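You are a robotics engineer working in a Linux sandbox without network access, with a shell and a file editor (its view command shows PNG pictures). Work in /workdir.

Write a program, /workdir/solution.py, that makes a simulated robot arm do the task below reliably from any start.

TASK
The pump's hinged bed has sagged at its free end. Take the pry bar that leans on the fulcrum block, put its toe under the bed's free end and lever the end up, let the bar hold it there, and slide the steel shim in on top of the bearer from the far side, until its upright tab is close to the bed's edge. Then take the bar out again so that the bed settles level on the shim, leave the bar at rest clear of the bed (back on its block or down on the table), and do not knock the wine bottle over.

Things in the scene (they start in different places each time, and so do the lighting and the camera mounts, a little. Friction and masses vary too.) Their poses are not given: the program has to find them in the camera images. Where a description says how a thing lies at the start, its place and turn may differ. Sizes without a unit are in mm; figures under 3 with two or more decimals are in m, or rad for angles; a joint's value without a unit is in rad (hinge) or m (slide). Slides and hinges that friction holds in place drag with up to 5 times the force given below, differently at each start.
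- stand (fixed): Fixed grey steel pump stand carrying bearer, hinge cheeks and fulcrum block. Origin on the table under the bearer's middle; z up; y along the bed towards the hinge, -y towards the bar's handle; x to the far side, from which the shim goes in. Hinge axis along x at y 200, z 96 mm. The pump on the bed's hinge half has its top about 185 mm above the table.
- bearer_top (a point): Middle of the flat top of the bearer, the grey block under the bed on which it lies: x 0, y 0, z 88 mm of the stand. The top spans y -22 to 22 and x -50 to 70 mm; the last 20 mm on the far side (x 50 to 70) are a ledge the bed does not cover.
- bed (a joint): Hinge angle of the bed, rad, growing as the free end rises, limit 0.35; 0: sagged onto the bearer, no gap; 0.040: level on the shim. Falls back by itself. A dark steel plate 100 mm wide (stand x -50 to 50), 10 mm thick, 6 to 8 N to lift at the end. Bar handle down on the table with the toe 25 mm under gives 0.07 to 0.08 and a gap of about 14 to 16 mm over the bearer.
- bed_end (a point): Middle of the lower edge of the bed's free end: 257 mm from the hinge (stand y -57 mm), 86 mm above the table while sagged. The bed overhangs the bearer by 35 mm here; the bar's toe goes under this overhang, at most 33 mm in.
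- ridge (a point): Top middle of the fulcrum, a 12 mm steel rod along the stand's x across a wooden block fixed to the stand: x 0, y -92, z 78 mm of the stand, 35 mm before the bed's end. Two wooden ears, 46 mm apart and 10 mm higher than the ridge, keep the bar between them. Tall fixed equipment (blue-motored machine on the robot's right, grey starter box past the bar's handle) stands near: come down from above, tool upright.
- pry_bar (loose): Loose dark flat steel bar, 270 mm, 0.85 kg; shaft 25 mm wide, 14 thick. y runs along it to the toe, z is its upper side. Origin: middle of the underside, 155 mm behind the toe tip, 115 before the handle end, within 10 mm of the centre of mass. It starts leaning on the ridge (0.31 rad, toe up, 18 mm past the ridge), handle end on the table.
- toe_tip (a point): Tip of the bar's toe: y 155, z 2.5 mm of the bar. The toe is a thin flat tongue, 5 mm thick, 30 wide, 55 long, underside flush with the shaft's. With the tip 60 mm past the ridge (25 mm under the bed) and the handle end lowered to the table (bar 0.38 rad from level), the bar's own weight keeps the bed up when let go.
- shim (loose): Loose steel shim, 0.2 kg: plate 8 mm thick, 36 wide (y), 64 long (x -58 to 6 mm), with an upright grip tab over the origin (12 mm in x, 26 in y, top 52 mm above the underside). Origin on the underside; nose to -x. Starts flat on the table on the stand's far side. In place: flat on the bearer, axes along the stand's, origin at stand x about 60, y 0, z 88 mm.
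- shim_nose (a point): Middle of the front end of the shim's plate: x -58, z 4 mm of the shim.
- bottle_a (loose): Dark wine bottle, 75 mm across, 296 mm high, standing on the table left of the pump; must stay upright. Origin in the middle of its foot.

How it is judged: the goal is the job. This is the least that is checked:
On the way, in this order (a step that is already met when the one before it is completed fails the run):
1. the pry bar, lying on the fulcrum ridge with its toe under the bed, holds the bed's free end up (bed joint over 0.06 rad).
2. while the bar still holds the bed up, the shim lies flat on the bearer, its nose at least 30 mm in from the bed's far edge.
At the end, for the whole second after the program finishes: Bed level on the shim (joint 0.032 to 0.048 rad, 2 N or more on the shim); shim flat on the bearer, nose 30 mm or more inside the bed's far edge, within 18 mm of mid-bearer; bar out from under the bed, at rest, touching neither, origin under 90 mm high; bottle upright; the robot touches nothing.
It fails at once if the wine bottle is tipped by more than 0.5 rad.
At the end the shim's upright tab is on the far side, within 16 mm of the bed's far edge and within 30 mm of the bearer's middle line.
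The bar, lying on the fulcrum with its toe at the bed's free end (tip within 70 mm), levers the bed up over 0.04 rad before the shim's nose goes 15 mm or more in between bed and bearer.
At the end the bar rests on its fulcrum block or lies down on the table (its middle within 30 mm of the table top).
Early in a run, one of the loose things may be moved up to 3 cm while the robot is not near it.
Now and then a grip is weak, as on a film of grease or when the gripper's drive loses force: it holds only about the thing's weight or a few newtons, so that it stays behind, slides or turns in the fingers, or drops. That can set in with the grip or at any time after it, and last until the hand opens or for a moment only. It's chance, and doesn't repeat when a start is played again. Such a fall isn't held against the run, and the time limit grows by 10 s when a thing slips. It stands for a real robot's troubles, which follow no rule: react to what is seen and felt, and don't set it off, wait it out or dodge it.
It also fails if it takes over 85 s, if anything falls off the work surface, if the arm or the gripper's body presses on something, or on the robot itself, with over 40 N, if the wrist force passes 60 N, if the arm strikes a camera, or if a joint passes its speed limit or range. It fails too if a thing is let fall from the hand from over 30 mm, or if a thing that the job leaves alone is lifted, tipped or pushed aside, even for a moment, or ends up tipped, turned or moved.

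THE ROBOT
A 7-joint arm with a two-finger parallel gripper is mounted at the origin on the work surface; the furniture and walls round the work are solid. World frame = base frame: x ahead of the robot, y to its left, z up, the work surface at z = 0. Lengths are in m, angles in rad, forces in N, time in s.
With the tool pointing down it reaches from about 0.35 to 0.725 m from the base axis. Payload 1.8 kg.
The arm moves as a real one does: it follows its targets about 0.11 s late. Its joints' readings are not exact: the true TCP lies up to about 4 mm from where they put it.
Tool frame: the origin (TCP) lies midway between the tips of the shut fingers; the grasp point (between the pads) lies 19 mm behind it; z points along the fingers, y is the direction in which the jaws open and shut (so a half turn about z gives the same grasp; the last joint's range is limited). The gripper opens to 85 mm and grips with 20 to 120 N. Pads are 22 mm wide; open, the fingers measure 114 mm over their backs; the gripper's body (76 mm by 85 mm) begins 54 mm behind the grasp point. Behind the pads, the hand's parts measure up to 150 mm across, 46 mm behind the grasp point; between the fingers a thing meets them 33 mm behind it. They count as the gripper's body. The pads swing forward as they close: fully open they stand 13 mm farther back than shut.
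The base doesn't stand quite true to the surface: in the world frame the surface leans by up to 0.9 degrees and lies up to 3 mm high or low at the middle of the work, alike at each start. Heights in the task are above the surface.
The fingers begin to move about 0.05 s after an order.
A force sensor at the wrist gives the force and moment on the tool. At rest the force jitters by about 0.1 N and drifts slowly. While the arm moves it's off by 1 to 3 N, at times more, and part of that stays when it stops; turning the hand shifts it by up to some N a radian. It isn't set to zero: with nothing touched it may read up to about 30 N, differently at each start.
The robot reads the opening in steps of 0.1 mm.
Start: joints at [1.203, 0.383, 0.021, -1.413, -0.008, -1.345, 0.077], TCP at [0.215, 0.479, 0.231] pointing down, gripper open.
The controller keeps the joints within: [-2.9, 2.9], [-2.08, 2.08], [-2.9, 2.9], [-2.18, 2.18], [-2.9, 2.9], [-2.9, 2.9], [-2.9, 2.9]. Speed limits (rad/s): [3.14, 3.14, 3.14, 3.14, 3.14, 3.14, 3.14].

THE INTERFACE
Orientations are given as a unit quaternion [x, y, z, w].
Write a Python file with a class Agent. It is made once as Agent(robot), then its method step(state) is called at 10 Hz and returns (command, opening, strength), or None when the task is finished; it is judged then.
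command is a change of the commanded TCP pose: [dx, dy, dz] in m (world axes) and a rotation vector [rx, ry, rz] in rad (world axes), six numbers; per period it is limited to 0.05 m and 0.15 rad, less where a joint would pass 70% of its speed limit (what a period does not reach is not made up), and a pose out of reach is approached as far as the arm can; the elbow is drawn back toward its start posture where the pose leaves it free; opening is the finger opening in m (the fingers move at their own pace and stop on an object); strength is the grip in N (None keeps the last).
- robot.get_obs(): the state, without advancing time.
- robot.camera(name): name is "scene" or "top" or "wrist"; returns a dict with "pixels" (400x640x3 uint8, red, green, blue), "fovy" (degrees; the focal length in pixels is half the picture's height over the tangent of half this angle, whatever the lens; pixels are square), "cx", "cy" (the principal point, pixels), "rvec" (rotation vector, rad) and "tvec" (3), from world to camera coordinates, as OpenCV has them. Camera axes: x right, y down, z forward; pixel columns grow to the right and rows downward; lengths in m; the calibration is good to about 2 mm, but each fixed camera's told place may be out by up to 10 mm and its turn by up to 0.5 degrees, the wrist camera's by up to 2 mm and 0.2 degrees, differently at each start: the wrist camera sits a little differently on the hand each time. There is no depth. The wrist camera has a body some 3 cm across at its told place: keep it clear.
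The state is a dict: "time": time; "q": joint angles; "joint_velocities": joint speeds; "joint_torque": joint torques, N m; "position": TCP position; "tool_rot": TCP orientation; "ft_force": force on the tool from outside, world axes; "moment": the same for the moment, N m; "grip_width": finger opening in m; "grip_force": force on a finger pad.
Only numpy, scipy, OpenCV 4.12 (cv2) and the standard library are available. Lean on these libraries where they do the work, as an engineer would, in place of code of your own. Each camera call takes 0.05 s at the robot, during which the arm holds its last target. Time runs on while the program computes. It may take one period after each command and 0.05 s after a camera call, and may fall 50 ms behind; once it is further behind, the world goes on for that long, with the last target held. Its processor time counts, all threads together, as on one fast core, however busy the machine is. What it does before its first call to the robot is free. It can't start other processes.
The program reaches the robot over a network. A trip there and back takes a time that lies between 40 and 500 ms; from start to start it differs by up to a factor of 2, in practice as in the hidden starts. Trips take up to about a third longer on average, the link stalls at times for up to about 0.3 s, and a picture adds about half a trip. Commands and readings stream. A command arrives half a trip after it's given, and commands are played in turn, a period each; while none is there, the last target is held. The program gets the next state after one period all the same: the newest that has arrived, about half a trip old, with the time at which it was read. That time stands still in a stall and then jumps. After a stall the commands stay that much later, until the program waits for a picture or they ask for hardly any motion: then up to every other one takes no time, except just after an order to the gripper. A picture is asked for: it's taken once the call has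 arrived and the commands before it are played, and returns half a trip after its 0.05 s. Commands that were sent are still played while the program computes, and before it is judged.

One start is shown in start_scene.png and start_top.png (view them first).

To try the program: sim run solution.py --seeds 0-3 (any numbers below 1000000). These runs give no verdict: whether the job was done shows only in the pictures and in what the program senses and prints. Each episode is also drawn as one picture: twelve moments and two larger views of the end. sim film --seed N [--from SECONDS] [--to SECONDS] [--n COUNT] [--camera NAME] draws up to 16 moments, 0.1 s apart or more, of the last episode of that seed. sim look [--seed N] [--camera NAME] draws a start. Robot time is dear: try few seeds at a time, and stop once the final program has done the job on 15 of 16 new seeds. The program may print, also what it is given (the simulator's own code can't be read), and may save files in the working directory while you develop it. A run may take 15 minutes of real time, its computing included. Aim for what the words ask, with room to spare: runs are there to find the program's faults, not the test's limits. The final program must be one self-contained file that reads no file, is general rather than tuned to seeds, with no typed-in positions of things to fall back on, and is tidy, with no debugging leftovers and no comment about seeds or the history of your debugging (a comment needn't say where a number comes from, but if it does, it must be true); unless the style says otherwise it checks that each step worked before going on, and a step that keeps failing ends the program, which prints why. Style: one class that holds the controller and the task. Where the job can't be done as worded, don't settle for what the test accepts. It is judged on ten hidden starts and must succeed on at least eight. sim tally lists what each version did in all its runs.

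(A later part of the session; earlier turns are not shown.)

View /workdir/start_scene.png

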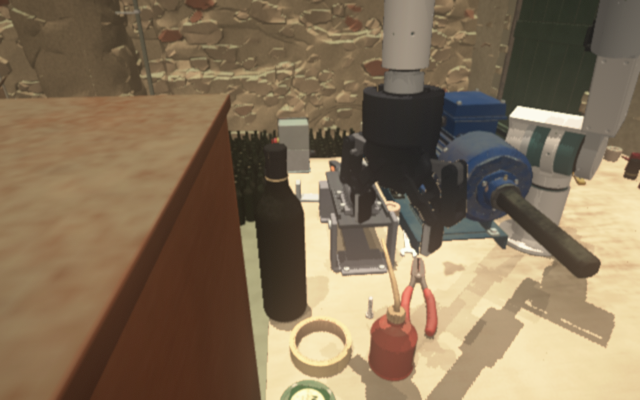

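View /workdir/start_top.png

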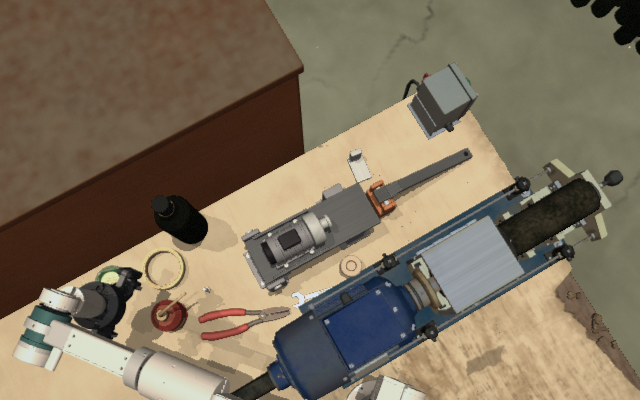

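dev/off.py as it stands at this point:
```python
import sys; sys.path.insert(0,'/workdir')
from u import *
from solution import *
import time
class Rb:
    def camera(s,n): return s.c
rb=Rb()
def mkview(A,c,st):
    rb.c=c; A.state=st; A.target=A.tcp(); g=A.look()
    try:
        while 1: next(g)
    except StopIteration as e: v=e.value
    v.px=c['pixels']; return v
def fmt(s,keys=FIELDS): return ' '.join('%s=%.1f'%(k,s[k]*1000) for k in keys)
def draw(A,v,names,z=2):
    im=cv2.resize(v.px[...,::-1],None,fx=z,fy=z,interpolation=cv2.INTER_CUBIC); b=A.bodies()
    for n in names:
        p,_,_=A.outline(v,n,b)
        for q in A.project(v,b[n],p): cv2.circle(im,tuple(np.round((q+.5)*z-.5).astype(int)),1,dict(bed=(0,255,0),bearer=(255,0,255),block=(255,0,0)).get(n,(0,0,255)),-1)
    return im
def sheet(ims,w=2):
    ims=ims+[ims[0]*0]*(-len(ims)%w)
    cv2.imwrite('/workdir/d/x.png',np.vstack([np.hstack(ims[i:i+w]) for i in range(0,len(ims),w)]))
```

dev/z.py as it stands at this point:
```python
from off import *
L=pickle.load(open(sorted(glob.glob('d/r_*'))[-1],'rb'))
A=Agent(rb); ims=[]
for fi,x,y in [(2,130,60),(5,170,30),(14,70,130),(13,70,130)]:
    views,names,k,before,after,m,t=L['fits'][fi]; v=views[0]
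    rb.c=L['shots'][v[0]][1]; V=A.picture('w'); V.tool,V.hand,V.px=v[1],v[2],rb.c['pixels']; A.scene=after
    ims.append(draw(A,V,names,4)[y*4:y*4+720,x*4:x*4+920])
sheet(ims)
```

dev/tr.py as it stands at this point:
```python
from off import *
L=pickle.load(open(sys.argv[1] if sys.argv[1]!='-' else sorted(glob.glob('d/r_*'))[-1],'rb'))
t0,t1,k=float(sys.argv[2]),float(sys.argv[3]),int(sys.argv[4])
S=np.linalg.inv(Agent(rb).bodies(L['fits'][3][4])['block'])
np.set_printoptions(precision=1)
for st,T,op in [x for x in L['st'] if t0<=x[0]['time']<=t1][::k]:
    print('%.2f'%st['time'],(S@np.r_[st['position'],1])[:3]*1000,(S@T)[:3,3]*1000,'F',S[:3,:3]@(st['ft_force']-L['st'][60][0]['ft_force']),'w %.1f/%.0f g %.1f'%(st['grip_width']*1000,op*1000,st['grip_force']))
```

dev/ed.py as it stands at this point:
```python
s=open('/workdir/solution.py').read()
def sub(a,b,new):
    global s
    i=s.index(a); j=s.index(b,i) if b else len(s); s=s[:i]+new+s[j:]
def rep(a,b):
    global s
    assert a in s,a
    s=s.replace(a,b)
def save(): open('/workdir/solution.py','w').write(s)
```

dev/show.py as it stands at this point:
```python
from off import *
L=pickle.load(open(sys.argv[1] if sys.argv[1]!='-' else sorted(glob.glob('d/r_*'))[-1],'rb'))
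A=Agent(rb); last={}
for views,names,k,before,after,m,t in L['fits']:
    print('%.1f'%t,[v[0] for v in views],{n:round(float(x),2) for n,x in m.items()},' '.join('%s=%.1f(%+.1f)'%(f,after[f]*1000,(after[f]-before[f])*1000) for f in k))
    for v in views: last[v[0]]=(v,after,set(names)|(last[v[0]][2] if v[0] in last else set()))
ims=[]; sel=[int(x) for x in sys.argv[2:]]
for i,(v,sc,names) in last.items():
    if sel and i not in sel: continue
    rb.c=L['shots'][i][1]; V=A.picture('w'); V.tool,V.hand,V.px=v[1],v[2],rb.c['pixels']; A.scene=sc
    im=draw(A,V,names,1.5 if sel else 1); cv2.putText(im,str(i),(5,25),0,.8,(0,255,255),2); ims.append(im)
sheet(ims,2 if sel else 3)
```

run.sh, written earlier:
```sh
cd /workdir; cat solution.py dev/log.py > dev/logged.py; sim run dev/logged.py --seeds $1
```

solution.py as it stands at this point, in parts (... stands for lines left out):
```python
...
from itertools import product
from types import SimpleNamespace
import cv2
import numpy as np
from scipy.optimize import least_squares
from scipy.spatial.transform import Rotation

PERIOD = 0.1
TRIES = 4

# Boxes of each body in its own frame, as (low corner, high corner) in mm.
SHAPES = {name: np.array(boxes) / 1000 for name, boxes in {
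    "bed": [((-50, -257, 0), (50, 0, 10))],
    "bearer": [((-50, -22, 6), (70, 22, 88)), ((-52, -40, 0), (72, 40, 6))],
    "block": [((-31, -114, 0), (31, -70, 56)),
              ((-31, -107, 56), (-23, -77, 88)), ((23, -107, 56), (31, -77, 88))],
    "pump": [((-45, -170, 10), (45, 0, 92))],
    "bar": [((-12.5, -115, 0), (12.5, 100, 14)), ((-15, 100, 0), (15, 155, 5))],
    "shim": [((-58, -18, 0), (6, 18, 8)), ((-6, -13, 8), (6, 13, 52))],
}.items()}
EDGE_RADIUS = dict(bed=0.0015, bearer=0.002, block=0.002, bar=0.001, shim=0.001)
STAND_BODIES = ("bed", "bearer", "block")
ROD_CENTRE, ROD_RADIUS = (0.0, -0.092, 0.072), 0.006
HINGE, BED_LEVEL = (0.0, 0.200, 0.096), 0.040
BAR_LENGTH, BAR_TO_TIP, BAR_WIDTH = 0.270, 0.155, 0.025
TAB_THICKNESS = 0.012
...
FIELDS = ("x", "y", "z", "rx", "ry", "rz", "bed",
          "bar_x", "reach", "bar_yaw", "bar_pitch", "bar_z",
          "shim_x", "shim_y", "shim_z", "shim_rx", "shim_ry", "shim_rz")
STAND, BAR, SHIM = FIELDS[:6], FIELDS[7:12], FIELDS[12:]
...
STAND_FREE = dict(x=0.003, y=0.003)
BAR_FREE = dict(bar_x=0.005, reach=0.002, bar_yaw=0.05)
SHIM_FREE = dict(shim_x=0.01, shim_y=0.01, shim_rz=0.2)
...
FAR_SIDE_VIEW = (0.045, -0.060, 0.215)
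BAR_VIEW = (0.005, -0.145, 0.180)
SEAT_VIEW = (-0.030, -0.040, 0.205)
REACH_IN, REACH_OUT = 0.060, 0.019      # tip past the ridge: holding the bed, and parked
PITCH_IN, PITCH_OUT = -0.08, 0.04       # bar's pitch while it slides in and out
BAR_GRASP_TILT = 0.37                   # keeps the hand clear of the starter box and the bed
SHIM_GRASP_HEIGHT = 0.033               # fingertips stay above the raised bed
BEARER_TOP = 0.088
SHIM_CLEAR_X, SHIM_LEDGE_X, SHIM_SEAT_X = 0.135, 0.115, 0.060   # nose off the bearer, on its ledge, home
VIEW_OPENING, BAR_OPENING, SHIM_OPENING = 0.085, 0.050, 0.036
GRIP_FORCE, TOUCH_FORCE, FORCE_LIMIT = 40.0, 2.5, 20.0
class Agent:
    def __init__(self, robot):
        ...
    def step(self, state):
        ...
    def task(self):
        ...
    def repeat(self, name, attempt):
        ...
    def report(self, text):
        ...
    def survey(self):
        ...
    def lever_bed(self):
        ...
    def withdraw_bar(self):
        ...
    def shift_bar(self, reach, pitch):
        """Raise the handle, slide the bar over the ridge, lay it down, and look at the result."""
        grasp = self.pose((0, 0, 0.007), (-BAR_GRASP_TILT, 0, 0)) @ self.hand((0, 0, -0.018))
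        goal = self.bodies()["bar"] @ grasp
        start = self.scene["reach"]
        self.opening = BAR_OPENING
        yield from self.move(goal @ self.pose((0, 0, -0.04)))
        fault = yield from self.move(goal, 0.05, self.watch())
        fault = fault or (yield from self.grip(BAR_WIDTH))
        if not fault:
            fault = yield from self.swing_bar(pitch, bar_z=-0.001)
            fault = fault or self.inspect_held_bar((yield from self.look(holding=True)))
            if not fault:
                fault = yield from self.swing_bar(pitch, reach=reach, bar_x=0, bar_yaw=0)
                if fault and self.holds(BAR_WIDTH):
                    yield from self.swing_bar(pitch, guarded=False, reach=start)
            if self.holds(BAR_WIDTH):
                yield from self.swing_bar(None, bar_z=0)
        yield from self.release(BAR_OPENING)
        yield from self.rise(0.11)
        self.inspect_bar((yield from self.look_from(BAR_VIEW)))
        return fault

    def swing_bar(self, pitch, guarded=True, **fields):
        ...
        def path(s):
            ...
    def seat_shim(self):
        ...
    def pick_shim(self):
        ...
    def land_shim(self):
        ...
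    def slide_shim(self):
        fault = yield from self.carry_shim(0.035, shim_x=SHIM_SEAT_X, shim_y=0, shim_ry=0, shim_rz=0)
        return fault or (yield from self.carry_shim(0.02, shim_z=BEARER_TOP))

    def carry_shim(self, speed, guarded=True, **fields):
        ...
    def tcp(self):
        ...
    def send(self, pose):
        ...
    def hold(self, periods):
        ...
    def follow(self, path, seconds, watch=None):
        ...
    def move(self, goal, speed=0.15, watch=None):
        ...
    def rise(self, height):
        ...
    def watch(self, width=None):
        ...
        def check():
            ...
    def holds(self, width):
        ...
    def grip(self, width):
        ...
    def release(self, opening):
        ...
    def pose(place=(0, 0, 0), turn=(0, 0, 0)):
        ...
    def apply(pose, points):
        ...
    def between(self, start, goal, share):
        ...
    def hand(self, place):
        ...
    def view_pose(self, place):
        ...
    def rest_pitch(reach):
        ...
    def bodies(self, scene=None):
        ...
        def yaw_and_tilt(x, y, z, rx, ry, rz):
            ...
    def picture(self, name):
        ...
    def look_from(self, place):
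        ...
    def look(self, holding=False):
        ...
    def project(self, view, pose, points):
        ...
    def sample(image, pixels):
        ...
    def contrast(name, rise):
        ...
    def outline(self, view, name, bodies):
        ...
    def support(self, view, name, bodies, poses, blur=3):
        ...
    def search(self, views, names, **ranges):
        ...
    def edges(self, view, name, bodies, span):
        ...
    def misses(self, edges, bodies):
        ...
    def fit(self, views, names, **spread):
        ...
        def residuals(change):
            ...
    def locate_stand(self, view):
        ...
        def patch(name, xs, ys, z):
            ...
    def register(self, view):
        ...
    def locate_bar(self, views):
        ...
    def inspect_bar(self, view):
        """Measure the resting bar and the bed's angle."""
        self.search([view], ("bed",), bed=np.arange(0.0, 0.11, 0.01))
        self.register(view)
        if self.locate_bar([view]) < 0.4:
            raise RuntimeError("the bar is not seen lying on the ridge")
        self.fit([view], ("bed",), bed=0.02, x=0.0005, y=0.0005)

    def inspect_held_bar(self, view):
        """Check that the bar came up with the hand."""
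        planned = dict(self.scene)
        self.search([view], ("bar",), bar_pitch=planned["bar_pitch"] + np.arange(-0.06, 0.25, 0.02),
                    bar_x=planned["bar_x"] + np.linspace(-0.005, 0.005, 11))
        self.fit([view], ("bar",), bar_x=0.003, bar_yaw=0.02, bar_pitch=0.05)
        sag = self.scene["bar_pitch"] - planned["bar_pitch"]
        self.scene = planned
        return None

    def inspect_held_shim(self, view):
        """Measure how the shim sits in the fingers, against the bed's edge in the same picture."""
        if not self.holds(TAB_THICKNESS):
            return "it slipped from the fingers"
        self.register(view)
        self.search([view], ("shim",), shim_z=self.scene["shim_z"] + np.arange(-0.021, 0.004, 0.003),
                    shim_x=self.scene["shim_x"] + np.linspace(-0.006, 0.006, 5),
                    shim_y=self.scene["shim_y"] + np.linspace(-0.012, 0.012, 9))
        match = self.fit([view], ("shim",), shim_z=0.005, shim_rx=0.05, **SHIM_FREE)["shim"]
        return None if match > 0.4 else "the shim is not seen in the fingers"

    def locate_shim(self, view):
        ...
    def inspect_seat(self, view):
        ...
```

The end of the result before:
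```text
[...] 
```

```bash
cd /workdir; cat > dev/z.py <<'E'
from off import *
L=pickle.load(open(sorted(glob.glob('d/r_*'))[3],'rb')); A=Agent(rb); V={}; sc={}
for views,names,k,before,after,m,t in L['fits']:
    for v in views:
        rb.c=L['shots'][v[0]][1]; w=A.picture('w'); w.tool,w.hand,w.px=v[1],np.array(v[2]),rb.c['pixels']; V[v[0]]=w; sc[v[0]]=after
A.scene=dict(L['fits'][2][4]); A.scene.update(rx=0,ry=0)
A.fit([V[1],V[2]],STAND_BODIES+('bar',),x=0.01, y=0.01, z=0.005,rx=0.004, ry=0.004, rz=0.05, **BAR_FREE)
ims=[]
for i,x,y in [(1,150,60),(6,40,10),(7,40,130),(8,120,100)]:
    A.scene['bed']=.082*(i>1)
    ims.append(draw(A,V[i],STAND_BODIES,4)[y*4:y*4+800,x*4:x*4+920])
sheet(ims)
E
python3 dev/z.py; python3 dev/tr.py $(ls d/r_* | tail -1) 27 34.5 2
```

View /workdir/d/x.png

```text
27.06 [136.6  -1.1 100.6] [136.5  -1.5 127.6] F [ 0.1  1.  -3.3] w 11.2/0 g 43.6
27.26 [136.6  -1.3 117. ] [136.5  -1.5 129. ] F [-0.2  0.9 -3.5] w 11.2/0 g 43.6
27.46 [136.6  -1.2 126.9] [136.5  -1.5 129. ] F [-0.7  0.1 -3.5] w 11.2/0 g 43.6
27.66 [136.5  -0.7 128.8] [136.5  -1.5 129. ] F [-0.5  0.1 -3.4] w 11.2/0 g 43.6
28.13 [136.6  -1.1 129.3] [136.5  -2.2 128.4] F [-0.4  0.2 -3.4] w 11.2/0 g 43.6
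28.32 [136.5  -1.3 129.3] [136.4  -5.5 125.9] F [-0.6  0.  -3.1] w 11.2/0 g 43.6
28.53 [137.7  -2.6 129.4] [135.   -6.2 125.3] F [ 0.   0.5 -3.2] w 11.2/0 g 43.5
28.74 [137.7  -5.7 128.1] [126.5  -6.1 125.3] F [ 0.7  0.2 -2. ] w 11.2/0 g 43.5
28.94 [128.7  -5.8 123.4] [118.   -6.  125.3] F [-0.1  0.7 -3.4] w 11.2/0 g 43.5
29.13 [119.9  -6.8 124.8] [116.5  -6.  125.3] F [-0.3  0.  -3.3] w 11.2/0 g 43.5
29.34 [116.7  -6.5 125.3] [116.5  -6.  125.3] F [-0.2  0.1 -3.2] w 11.2/0 g 43.5
29.54 [116.6  -5.9 125.3] [116.5  -6.  124.7] F [-0.2  0.5 -3.2] w 11.2/0 g 43.5
29.73 [116.8  -5.6 125.3] [116.6  -6.  123.5] F [-0.4  0.4 -3.2] w 11.2/0 g 43.5
29.93 [116.8  -5.6 124.9] [116.6  -5.9 122.3] F [-0.7  0.2 -3.6] w 11.2/0 g 43.5
30.13 [116.9  -5.7 124.4] [116.6  -5.9 121.1] F [-0.4  0.  -3.2] w 11.2/0 g 43.5
30.34 [116.9  -5.6 122.9] [116.6  -5.9 119.9] F [-0.5  0.1 -3. ] w 11.2/0 g 43.5
30.53 [116.8  -5.6 121. ] [116.7  -5.9 118.7] F [-0.4  0.7 -1.7] w 11.2/0 g 43.8
30.63 [116.9  -5.6 120.9] [116.1  -5.9 122.9] F [-0.6  0.7  0.2] w 11.2/0 g 44.0
30.94 [117.   -5.5 120.6] [112.5  -5.9 122.9] F [0.3 0.3 5.3] w 11.2/0 g 44.7
31.14 [116.9  -5.5 120.7] [106.2  -5.8 122.9] F [0.6 0.4 5.1] w 11.2/0 g 44.7
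31.33 [116.3  -5.5 120.9] [ 98.1  -5.7 122.9] F [ 3.  -0.9  1.5] w 11.2/0 g 44.1
31.53 [108.5  -5.1 120.7] [ 89.1  -5.5 122.9] F [ 0.3  0.2 -1.2] w 11.2/0 g 43.8
31.73 [100.5  -6.  121.1] [ 80.1  -5.4 122.9] F [-0.4  0.2 -2.9] w 11.2/0 g 43.5
31.94 [ 92.1  -5.3 122.5] [ 71.9  -5.3 122.9] F [-0.3  0.3 -3.6] w 11.2/0 g 43.5
32.14 [ 83.3  -5.1 122.9] [ 65.7  -5.2 122.9] F [-0.3  0.2 -3.2] w 11.2/0 g 43.5
32.33 [ 75.3  -5.  123. ] [ 62.1  -5.1 122.9] F [ 0.3  0.8 -2.7] w 11.2/0 g 43.5
32.48 [ 70.   -4.9 123. ] [ 61.6  -5.1 122.4] F [-0.4  0.3 -3.1] w 11.2/0 g 43.5
32.74 [ 63.3  -4.8 123. ] [ 61.6  -5.1 120.9] F [-0.6  0.3 -3.3] w 11.2/0 g 43.5
32.94 [ 61.8  -4.9 122.8] [ 61.6  -5.1 120.9] F [-0.4  0.1 -3.4] w 11.2/0 g 43.5
33.14 [ 61.8  -4.8 122.2] [ 61.6  -5.1 120.9] F [-0.2  0.  -3.5] w 11.2/36 g 43.5
33.34 [ 62.   -5.5 122.4] [ 61.6  -5.1 120.9] F [ 0.1  0.3 -0.6] w 20.8/36 g 0.0
33.53 [ 61.9  -5.  122.3] [ 61.3  -5.3 135.2] F [-0.5  0.4 -0.5] w 36.0/36 g 0.0
33.74 [ 61.2  -5.  122.3] [ 60.8  -5.7 161.8] F [-0.7 -0.  -1. ] w 36.0/36 g 0.0
33.93 [ 59.6  -5.1 135. ] [ 60.5  -6.  176.1] F [-0.8 -0.4 -1.9] w 36.0/36 g 0.0
34.14 [ 60.   -6.  162.6] [ 71.2 -10.8 175.8] F [-0.3  0.1  0.5] w 36.0/36 g 0.0
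34.33 [ 61.4  -5.4 175.2] [ 91.  -19.8 175.3] F [-0.5  0.2 -0.5] w 36.0/36 g 0.0
34.47 [ 66.9  -7.7 178.1] [101.7 -24.6 175. ] F [-0.4  0.3 -1.1] w 36.0/36 g 0.0
```

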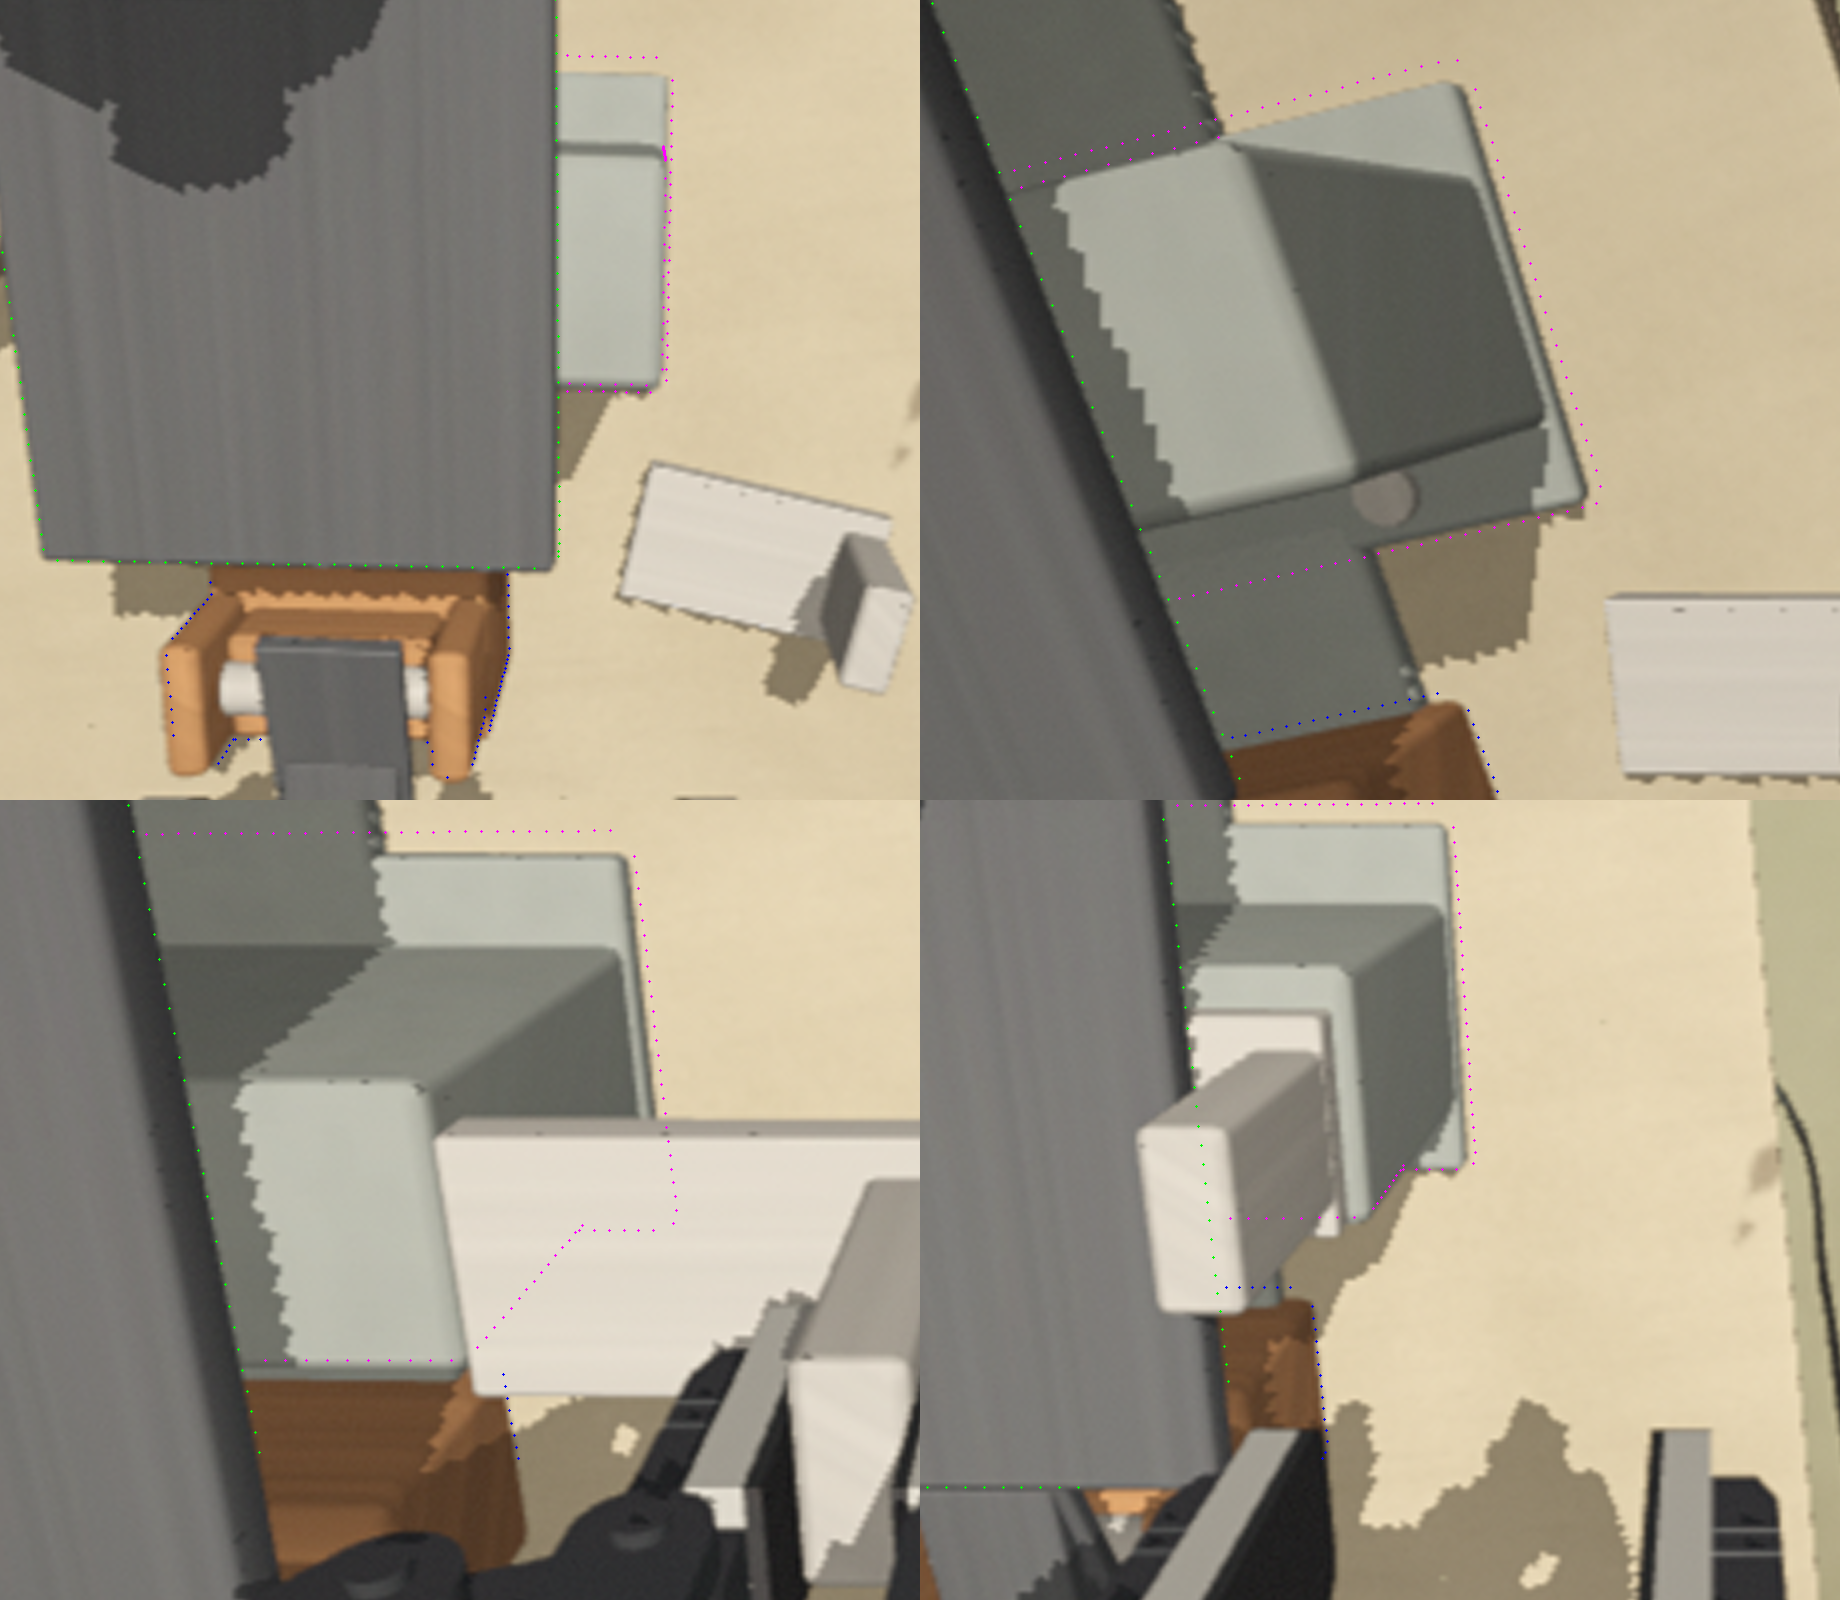

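```bash
cd /workdir; python3 - <<'E'
import sys; sys.path.insert(0,'dev')
from ed import *
rep("((-52, -40, 0), (72, 40, 6))","((-51, -38, 0), (71, 38, 6))")
rep("((-31, -107, 56), (-23, -77, 88)), ((23, -107, 56), (31, -77, 88))","((-32, -107, 56), (-23, -77, 88)), ((23, -107, 56), (32, -77, 88))")
rep("((-31, -114, 0), (31, -70, 56))","((-31.5, -113.5, 0), (31.5, -70.5, 56))")
rep('''        self.register(view)
        self.search([view], ("shim",), shim_z''','''        self.fit([view], ("bed",), x=0.001, y=0.001)
        self.search([view], ("shim",), shim_z''')
rep('''        self.scene = planned
        return None
''','''        self.scene = planned
        if sag < 0.07:
            return None
        self.scene["bar_pitch"] += sag
        return "it sagged in the fingers"
''')
rep('''            fault = fault or self.inspect_held_bar((yield from self.look(holding=True)))
''','''            if not fault and reach == REACH_IN:
                fault = self.inspect_held_bar((yield from self.look(holding=True)))
''')
rep("0.02, shim_z=BEARER_TOP))","0.02, shim_z=BEARER_TOP - 0.001))")
save()
E
cat > dev/last.sh <<'E'
cd /workdir; sh dev/run.sh $1 | tee d/out.txt | grep -v drawn
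for f in $(grep -o 'd/r_.*pkl' d/out.txt); do echo $f; python3 dev/show.py $f; cp d/x.png ${f%.pkl}.png; done
E
sed -i "s#glob.glob('d/r_\*')#glob.glob('d/r_*.pkl')#" dev/*.py; sh dev/last.sh 1,2,4,5
```

View /workdir/d/x.png

```text
seed 1: ran (49.58 s, 0.51 s of it while the program computed)
  peaks (forces smoothed over 0.04 s; joint_speed as a share of its limit): {'wrist_N': 8.66, 'joint_speed': 0.54}
  printed:
    /workdir/d/r_1799218746359.pkl
     17.9 s  lever the bed up: ok
     35.8 s  seat the shim: ok
     48.2 s  take the bar out: ok
     48.2 s  job done
seed 2: ran (49.93 s, 0.47 s of it while the program computed)
  peaks (forces smoothed over 0.04 s; joint_speed as a share of its limit): {'wrist_N': 8.46, 'joint_speed': 0.46}
  printed:
    /workdir/d/r_1799218746452.pkl
     18.6 s  lever the bed up: ok
     36.4 s  seat the shim: ok
     48.6 s  take the bar out: ok
     48.6 s  job done
seed 4: ran (48.96 s, 0.36 s of it while the program computed)
  peaks (forces smoothed over 0.04 s; joint_speed as a share of its limit): {'wrist_N': 8.61, 'joint_speed': 0.48}
  printed:
    /workdir/d/r_1799218745644.pkl
     18.2 s  lever the bed up: ok
     35.6 s  seat the shim: ok
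     47.6 s  take the bar out: ok
     47.6 s  job done
seed 5: ran (49.5 s, 0.28 s of it while the program computed)
  peaks (forces smoothed over 0.04 s; joint_speed as a share of its limit): {'wrist_N': 8.51, 'joint_speed': 0.51}
  printed:
    /workdir/d/r_1799218746331.pkl
     18.1 s  lever the bed up: ok
     35.6 s  seat the shim: ok
     48.1 s  take the bar out: ok
     48.1 s  job done
4 run
d/r_1799218746359.pkl
4.0 [1] {'bed': 0.87, 'bearer': 1.0, 'block': 0.88} x=398.3(+0.8) y=145.8(-0.6) z=-2.7(-2.7) rz=580.2(-13.2)
5.8 [1, 2] {'bed': 0.69, 'bearer': 0.53, 'block': 0.95} x=398.0(-0.3) y=146.2(+0.4) z=-2.1(+0.6) rz=580.9(+0.7)
5.8 [2] {'bar': 0.5} bar_x=-0.8(-0.8) reach=20.5(+0.5) bar_yaw=-6.0(+9.0)
5.8 [1, 2] {'bed': 0.69, 'bearer': 0.56, 'block': 0.95, 'bar': 0.32} x=398.0(-0.0) y=146.0(-0.2) z=-2.4(-0.3) rx=-1.6(-1.6) ry=1.7(+1.7) rz=581.1(+0.2) bar_x=-0.9(-0.1) reach=20.4(-0.0) bar_yaw=-5.4(+0.6)
5.8 [2] {'bed': 0.95, 'bearer': 0.6, 'block': 1.0} x=397.8(-0.2) y=146.2(+0.1)
5.8 [2] {'bar': 0.5} bar_x=-0.7(-0.7) reach=20.2(+2.2) bar_yaw=-5.4(+9.6)
5.8 [2] {'bed': 1.0} bed=0.2(+0.2) x=397.3(-0.5) y=146.9(+0.7)
11.6 [3] {'bar': 0.0} bar_x=-1.3(+0.4) bar_yaw=-21.1(-15.7) bar_pitch=-376.0(+20.3)
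17.9 [4] {'bed': 0.75, 'bearer': 0.4, 'block': 0.95} x=397.5(+0.2) y=146.6(-0.2)
17.9 [4] {'bar': 0.98} bar_x=-3.3(-0.3) reach=59.2(-0.8) bar_yaw=9.4(+9.4)
17.9 [4] {'bed': 0.75} bed=77.5(-2.5) x=397.3(-0.2) y=147.1(+0.4)
19.4 [5] {'bed': 0.75, 'bearer': 0.35, 'block': 0.9} x=398.0(-0.8) y=146.0(+0.4)
19.4 [5] {'shim': 0.94} shim_x=130.9(-1.1) shim_y=-137.7(+0.3) shim_rz=26.9(+26.9)
21.2 [6] {'shim': 1.0} shim_x=129.8(-1.1) shim_y=-134.8(+2.9) shim_rz=31.2(+4.2)
28.1 [7] {'bed': 0.6} x=398.8(+0.9) y=144.8(-1.2)
28.1 [7] {'shim': 0.48} shim_z=98.7(-0.3) shim_rx=-3.2(-3.2) shim_x=133.8(-1.2) shim_y=2.6(-0.4) shim_rz=-0.1(-0.1)
35.8 [8] {'bed': 0.75, 'bearer': 0.6, 'block': 0.88} x=398.4(-0.4) y=146.6(+0.3)
35.8 [8] {'shim': 0.83} shim_x=58.9(+0.9) shim_y=-1.9(-1.9) shim_rz=6.1(+6.1)
37.4 [9] {'bed': 0.61, 'bearer': 0.4, 'block': 0.78} x=397.4(-1.0) y=147.0(+0.4)
37.4 [9] {'bar': 0.98} bar_x=-3.4(-0.4) reach=58.8(-1.2) bar_yaw=9.3(+9.3)
37.4 [9] {'bed': 0.72} bed=77.9(-12.1) x=397.2(-0.2) y=147.2(+0.2)
48.2 [10] {'bed': 0.44, 'bearer': 0.6, 'block': 0.97} x=397.9(+0.7) y=146.2(-1.1)
48.2 [10] {'bar': 0.5} bar_x=-1.2(+1.8) reach=22.7(+0.7) bar_yaw=-8.3(-8.3)
48.2 [10] {'bed': 0.95} bed=39.3(-0.7) x=397.3(-0.6) y=147.0(+0.8)
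d/r_1799218746452.pkl
4.5 [1] {'bed': 1.0, 'bearer': 0.95, 'block': 0.91} x=455.4(-0.6) y=98.2(-0.9) z=-2.5(-2.5) rz=426.3(+12.6)
6.4 [1, 2] {'bed': 0.98, 'bearer': 0.6, 'block': 0.98} x=455.3(-0.1) y=98.4(+0.3) z=-2.1(+0.4) rz=426.9(+0.5)
6.4 [2] {'bar': 0.5} bar_x=2.7(-0.3) reach=20.1(+2.1) bar_yaw=-22.1(+7.9)
6.4 [1, 2] {'bed': 1.0, 'bearer': 0.6, 'block': 0.98, 'bar': 0.61} x=455.2(-0.1) y=98.2(-0.2) z=-2.3(-0.2) rx=-2.5(-2.5) ry=2.2(+2.2) rz=427.3(+0.4) bar_x=2.6(-0.1) reach=20.0(-0.1) bar_yaw=-21.0(+1.1)
6.4 [2] {'bed': 1.0, 'bearer': 0.6, 'block': 1.0} x=455.1(-0.1) y=98.4(+0.2)
6.4 [2] {'bar': 0.5} bar_x=2.7(-0.3) reach=19.8(+1.8) bar_yaw=-21.4(+8.6)
6.4 [2] {'bed': 1.0} bed=-1.0(-1.0) x=454.9(-0.1) y=98.9(+0.5)
12.3 [3] {'bar': 0.0} bar_x=3.0(+0.3) bar_yaw=-28.7(-7.2) bar_pitch=-379.9(+15.9)
18.6 [4] {'bed': 0.72, 'bearer': 0.4, 'block': 1.0} x=455.0(+0.1) y=98.5(-0.4)
18.6 [4] {'bar': 0.99} bar_x=-1.6(+1.4) reach=56.7(-3.3) bar_yaw=1.3(+1.3)
18.6 [4] {'bed': 0.72} bed=72.1(-7.9) x=454.8(-0.2) y=99.0(+0.5)
20.2 [5] {'bed': 0.97, 'bearer': 0.7, 'block': 0.9} x=455.3(-1.0) y=98.0(+0.5)
20.2 [5] {'shim': 1.0} shim_x=121.6(-0.0) shim_y=-88.1(-1.6) shim_rz=-213.3(-38.8)
21.9 [6] {'shim': 1.0} shim_x=120.7(-0.9) shim_y=-87.6(+0.5) shim_rz=-214.1(-0.8)
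28.3 [7] {'bed': 0.8} x=455.6(+0.2) y=97.1(-0.9)
28.3 [7] {'shim': 0.43} shim_z=97.7(+4.7) shim_rx=-10.7(-10.7) shim_x=135.7(+0.7) shim_y=2.1(+2.1) shim_rz=-0.2(-0.2)
36.4 [8] {'bed': 1.0, 'bearer': 0.6, 'block': 0.88} x=455.6(+0.0) y=98.3(-0.3)
36.4 [8] {'shim': 0.62} shim_x=59.9(-0.1) shim_y=-1.1(-1.1) shim_rz=152.3(+152.3)
38.2 [9] {'bed': 0.72, 'bearer': 0.4, 'block': 1.0} x=455.1(+1.0) y=98.7(-1.1)
38.2 [9] {'bar': 0.99} bar_x=-1.8(+1.2) reach=56.6(+0.6) bar_yaw=1.6(-13.4)
38.2 [9] {'bed': 0.72} bed=73.1(-6.9) x=454.8(-0.3) y=99.1(+0.4)
48.6 [10] {'bed': 0.91, 'bearer': 0.6, 'block': 1.0} x=455.1(+0.3) y=98.3(+0.7)
48.6 [10] {'bar': 0.5} bar_x=0.6(+0.6) reach=21.3(+1.3) bar_yaw=-7.7(-7.7)
48.6 [10] {'bed': 0.95} bed=40.4(+10.4) x=455.0(-0.2) y=98.9(+0.6)
d/r_1799218745644.pkl
4.5 [1] {'bed': 1.0, 'bearer': 0.54, 'block': 0.85} x=428.0(-2.2) y=79.0(-0.8) z=-4.4(-4.4) rz=426.7(+7.9)
6.2 [1, 2] {'bed': 0.69, 'bearer': 0.39, 'block': 0.93} x=427.8(-0.2) y=79.4(+0.4) z=-3.8(+0.7) rz=425.5(-1.2)
6.2 [2] {'bar': 0.72} bar_x=2.1(-0.9) reach=20.4(+2.4) bar_yaw=-16.5(-1.5)
6.2 [1, 2] {'bed': 0.7, 'bearer': 0.48, 'block': 0.93, 'bar': 0.32} x=427.8(+0.1) y=79.1(-0.3) z=-4.0(-0.3) rx=-4.5(-4.5) ry=0.6(+0.6) rz=425.7(+0.2) bar_x=2.1(+0.0) reach=20.3(-0.1) bar_yaw=-16.9(-0.4)
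6.2 [2] {'bed': 1.0, 'bearer': 0.6, 'block': 1.0} x=427.6(-0.3) y=79.3(+0.2)
6.2 [2] {'bar': 0.5} bar_x=2.2(-0.8) reach=20.0(+2.0) bar_yaw=-16.3(-1.3)
6.2 [2] {'bed': 0.97} bed=0.6(+0.6) x=427.4(-0.2) y=79.9(+0.6)
11.9 [3] {'bar': 0.0} bar_x=2.3(+1.1) bar_yaw=-28.0(-11.6) bar_pitch=-374.0(+2.0)
18.2 [4] {'bed': 0.84, 'bearer': 0.4, 'block': 0.95} x=427.4(+0.0) y=79.6(-0.4)
18.2 [4] {'bar': 0.99} bar_x=-2.1(+0.9) reach=57.0(+1.0) bar_yaw=0.5(-14.5)
18.2 [4] {'bed': 0.78} bed=73.5(-6.5) x=427.4(-0.0) y=80.1(+0.5)
19.7 [5] {'bed': 0.81, 'bearer': 0.7, 'block': 0.9} x=427.9(-0.9) y=79.0(+0.4)
19.7 [5] {'shim': 1.0} shim_x=141.5(-1.5) shim_y=-96.8(-0.8) shim_rz=-19.6(-19.6)
21.5 [6] {'shim': 1.0} shim_x=140.9(-0.6) shim_y=-95.8(+1.0) shim_rz=-9.0(+10.7)
27.9 [7] {'bed': 0.6} x=428.4(+0.5) y=77.4(-1.6)
27.9 [7] {'shim': 0.67} shim_z=98.6(-0.4) shim_rx=-3.4(-3.4) shim_x=135.6(+0.6) shim_y=3.2(+0.2) shim_rz=3.7(+3.7)
35.6 [8] {'bed': 0.93, 'bearer': 0.4, 'block': 0.88} x=428.4(+0.0) y=79.4(+0.5)
35.6 [8] {'shim': 0.83} shim_x=58.7(+0.7) shim_y=-2.6(-0.6) shim_rz=0.6(+0.6)
37.2 [9] {'bed': 0.84, 'bearer': 0.4, 'block': 0.73} x=427.3(+0.4) y=79.9(-1.0)
37.2 [9] {'bar': 0.98} bar_x=-2.2(+0.8) reach=56.8(+0.8) bar_yaw=0.5(-14.5)
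37.2 [9] {'bed': 0.75} bed=73.3(-6.7) x=427.3(-0.1) y=80.1(+0.2)
47.6 [10] {'bed': 1.0, 'bearer': 0.6, 'block': 1.0} x=427.6(+0.3) y=79.3(-0.8)
47.6 [10] {'bar': 0.5} bar_x=0.2(+0.2) reach=21.7(+1.7) bar_yaw=-10.1(-10.1)
47.6 [10] {'bed': 0.75} bed=40.4(+0.4) x=427.4(-0.2) y=79.9(+0.6)
d/r_1799218746331.pkl
4.2 [1] {'bed': 1.0, 'bearer': 0.97, 'block': 0.89} x=400.8(+0.4) y=149.6(-2.3) z=-4.4(-4.4) rz=533.8(+10.3)
5.9 [1, 2] {'bed': 0.78, 'bearer': 0.7, 'block': 0.95} x=400.5(-0.3) y=150.1(+0.5) z=-3.6(+0.8) rz=536.8(+2.9)
5.9 [2] {'bar': 0.5} bar_x=-1.6(-1.6) reach=20.2(+2.2) bar_yaw=-16.8(+13.2)
5.9 [1, 2] {'bed': 1.0, 'bearer': 0.96, 'block': 0.96, 'bar': 0.93} x=400.6(+0.1) y=149.7(-0.4) z=-3.8(-0.2) rx=-6.8(-6.8) ry=1.2(+1.2) rz=537.1(+0.3) bar_x=-1.7(-0.1) reach=19.9(-0.3) bar_yaw=-16.4(+0.4)
5.9 [2] {'bed': 0.9, 'bearer': 0.6, 'block': 1.0} x=400.3(-0.3) y=150.1(+0.4)
5.9 [2] {'bar': 0.72} bar_x=-1.6(-1.6) reach=19.5(-0.5) bar_yaw=-16.6(+13.4)
5.9 [2] {'bed': 1.0} bed=0.7(-9.3) x=400.3(-0.1) y=150.3(+0.3)
11.8 [3] {'bar': 0.0} bar_x=-0.4(+1.2) bar_yaw=-35.8(-19.2) bar_pitch=-353.0(+22.4)
18.1 [4] {'bed': 1.0, 'bearer': 0.4, 'block': 1.0} x=400.3(+0.0) y=150.2(-0.1)
18.1 [4] {'bar': 0.99} bar_x=-2.0(+1.0) reach=64.3(-1.7) bar_yaw=0.9(-14.1)
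18.1 [4] {'bed': 0.95} bed=84.2(+4.2) x=400.2(-0.0) y=150.5(+0.2)
19.6 [5] {'bed': 0.91, 'bearer': 0.71, 'block': 0.9} x=400.7(-1.0) y=149.5(+0.5)
19.6 [5] {'shim': 1.0} shim_x=123.1(-1.5) shim_y=-76.2(+0.3) shim_rz=-215.1(-40.6)
21.2 [6] {'shim': 0.97} shim_x=123.3(+0.2) shim_y=-75.8(+0.4) shim_rz=-207.5(+7.6)
27.8 [7] {'bed': 0.8} x=401.1(+0.4) y=148.2(-1.3)
27.8 [7] {'shim': 0.81} shim_z=96.9(+3.9) shim_rx=-19.8(-19.8) shim_x=135.9(+0.9) shim_y=1.8(+1.8) shim_rz=-3.5(-3.5)
35.6 [8] {'bed': 0.97, 'bearer': 0.6, 'block': 0.88} x=401.2(+0.1) y=149.8(+0.1)
35.6 [8] {'shim': 0.5} shim_x=59.0(+1.0) shim_y=-1.0(-1.0) shim_rz=213.3(+213.3)
37.2 [9] {'bed': 0.5, 'bearer': 0.4, 'block': 1.0} x=400.4(-0.8) y=150.1(+0.3)
37.2 [9] {'bar': 0.98} bar_x=-2.0(+1.0) reach=64.5(-1.5) bar_yaw=0.5(-14.5)
37.2 [9] {'bed': 1.0} bed=85.5(-14.5) x=400.2(-0.1) y=150.5(+0.4)
48.1 [10] {'bed': 1.0, 'bearer': 0.6, 'block': 1.0} x=400.4(+0.2) y=150.1(+1.1)
48.1 [10] {'bar': 0.94} bar_x=0.4(+0.4) reach=19.8(-0.2) bar_yaw=-5.4(-5.4)
48.1 [10] {'bed': 0.95} bed=40.9(+0.9) x=400.3(-0.1) y=150.4(+0.3)
```

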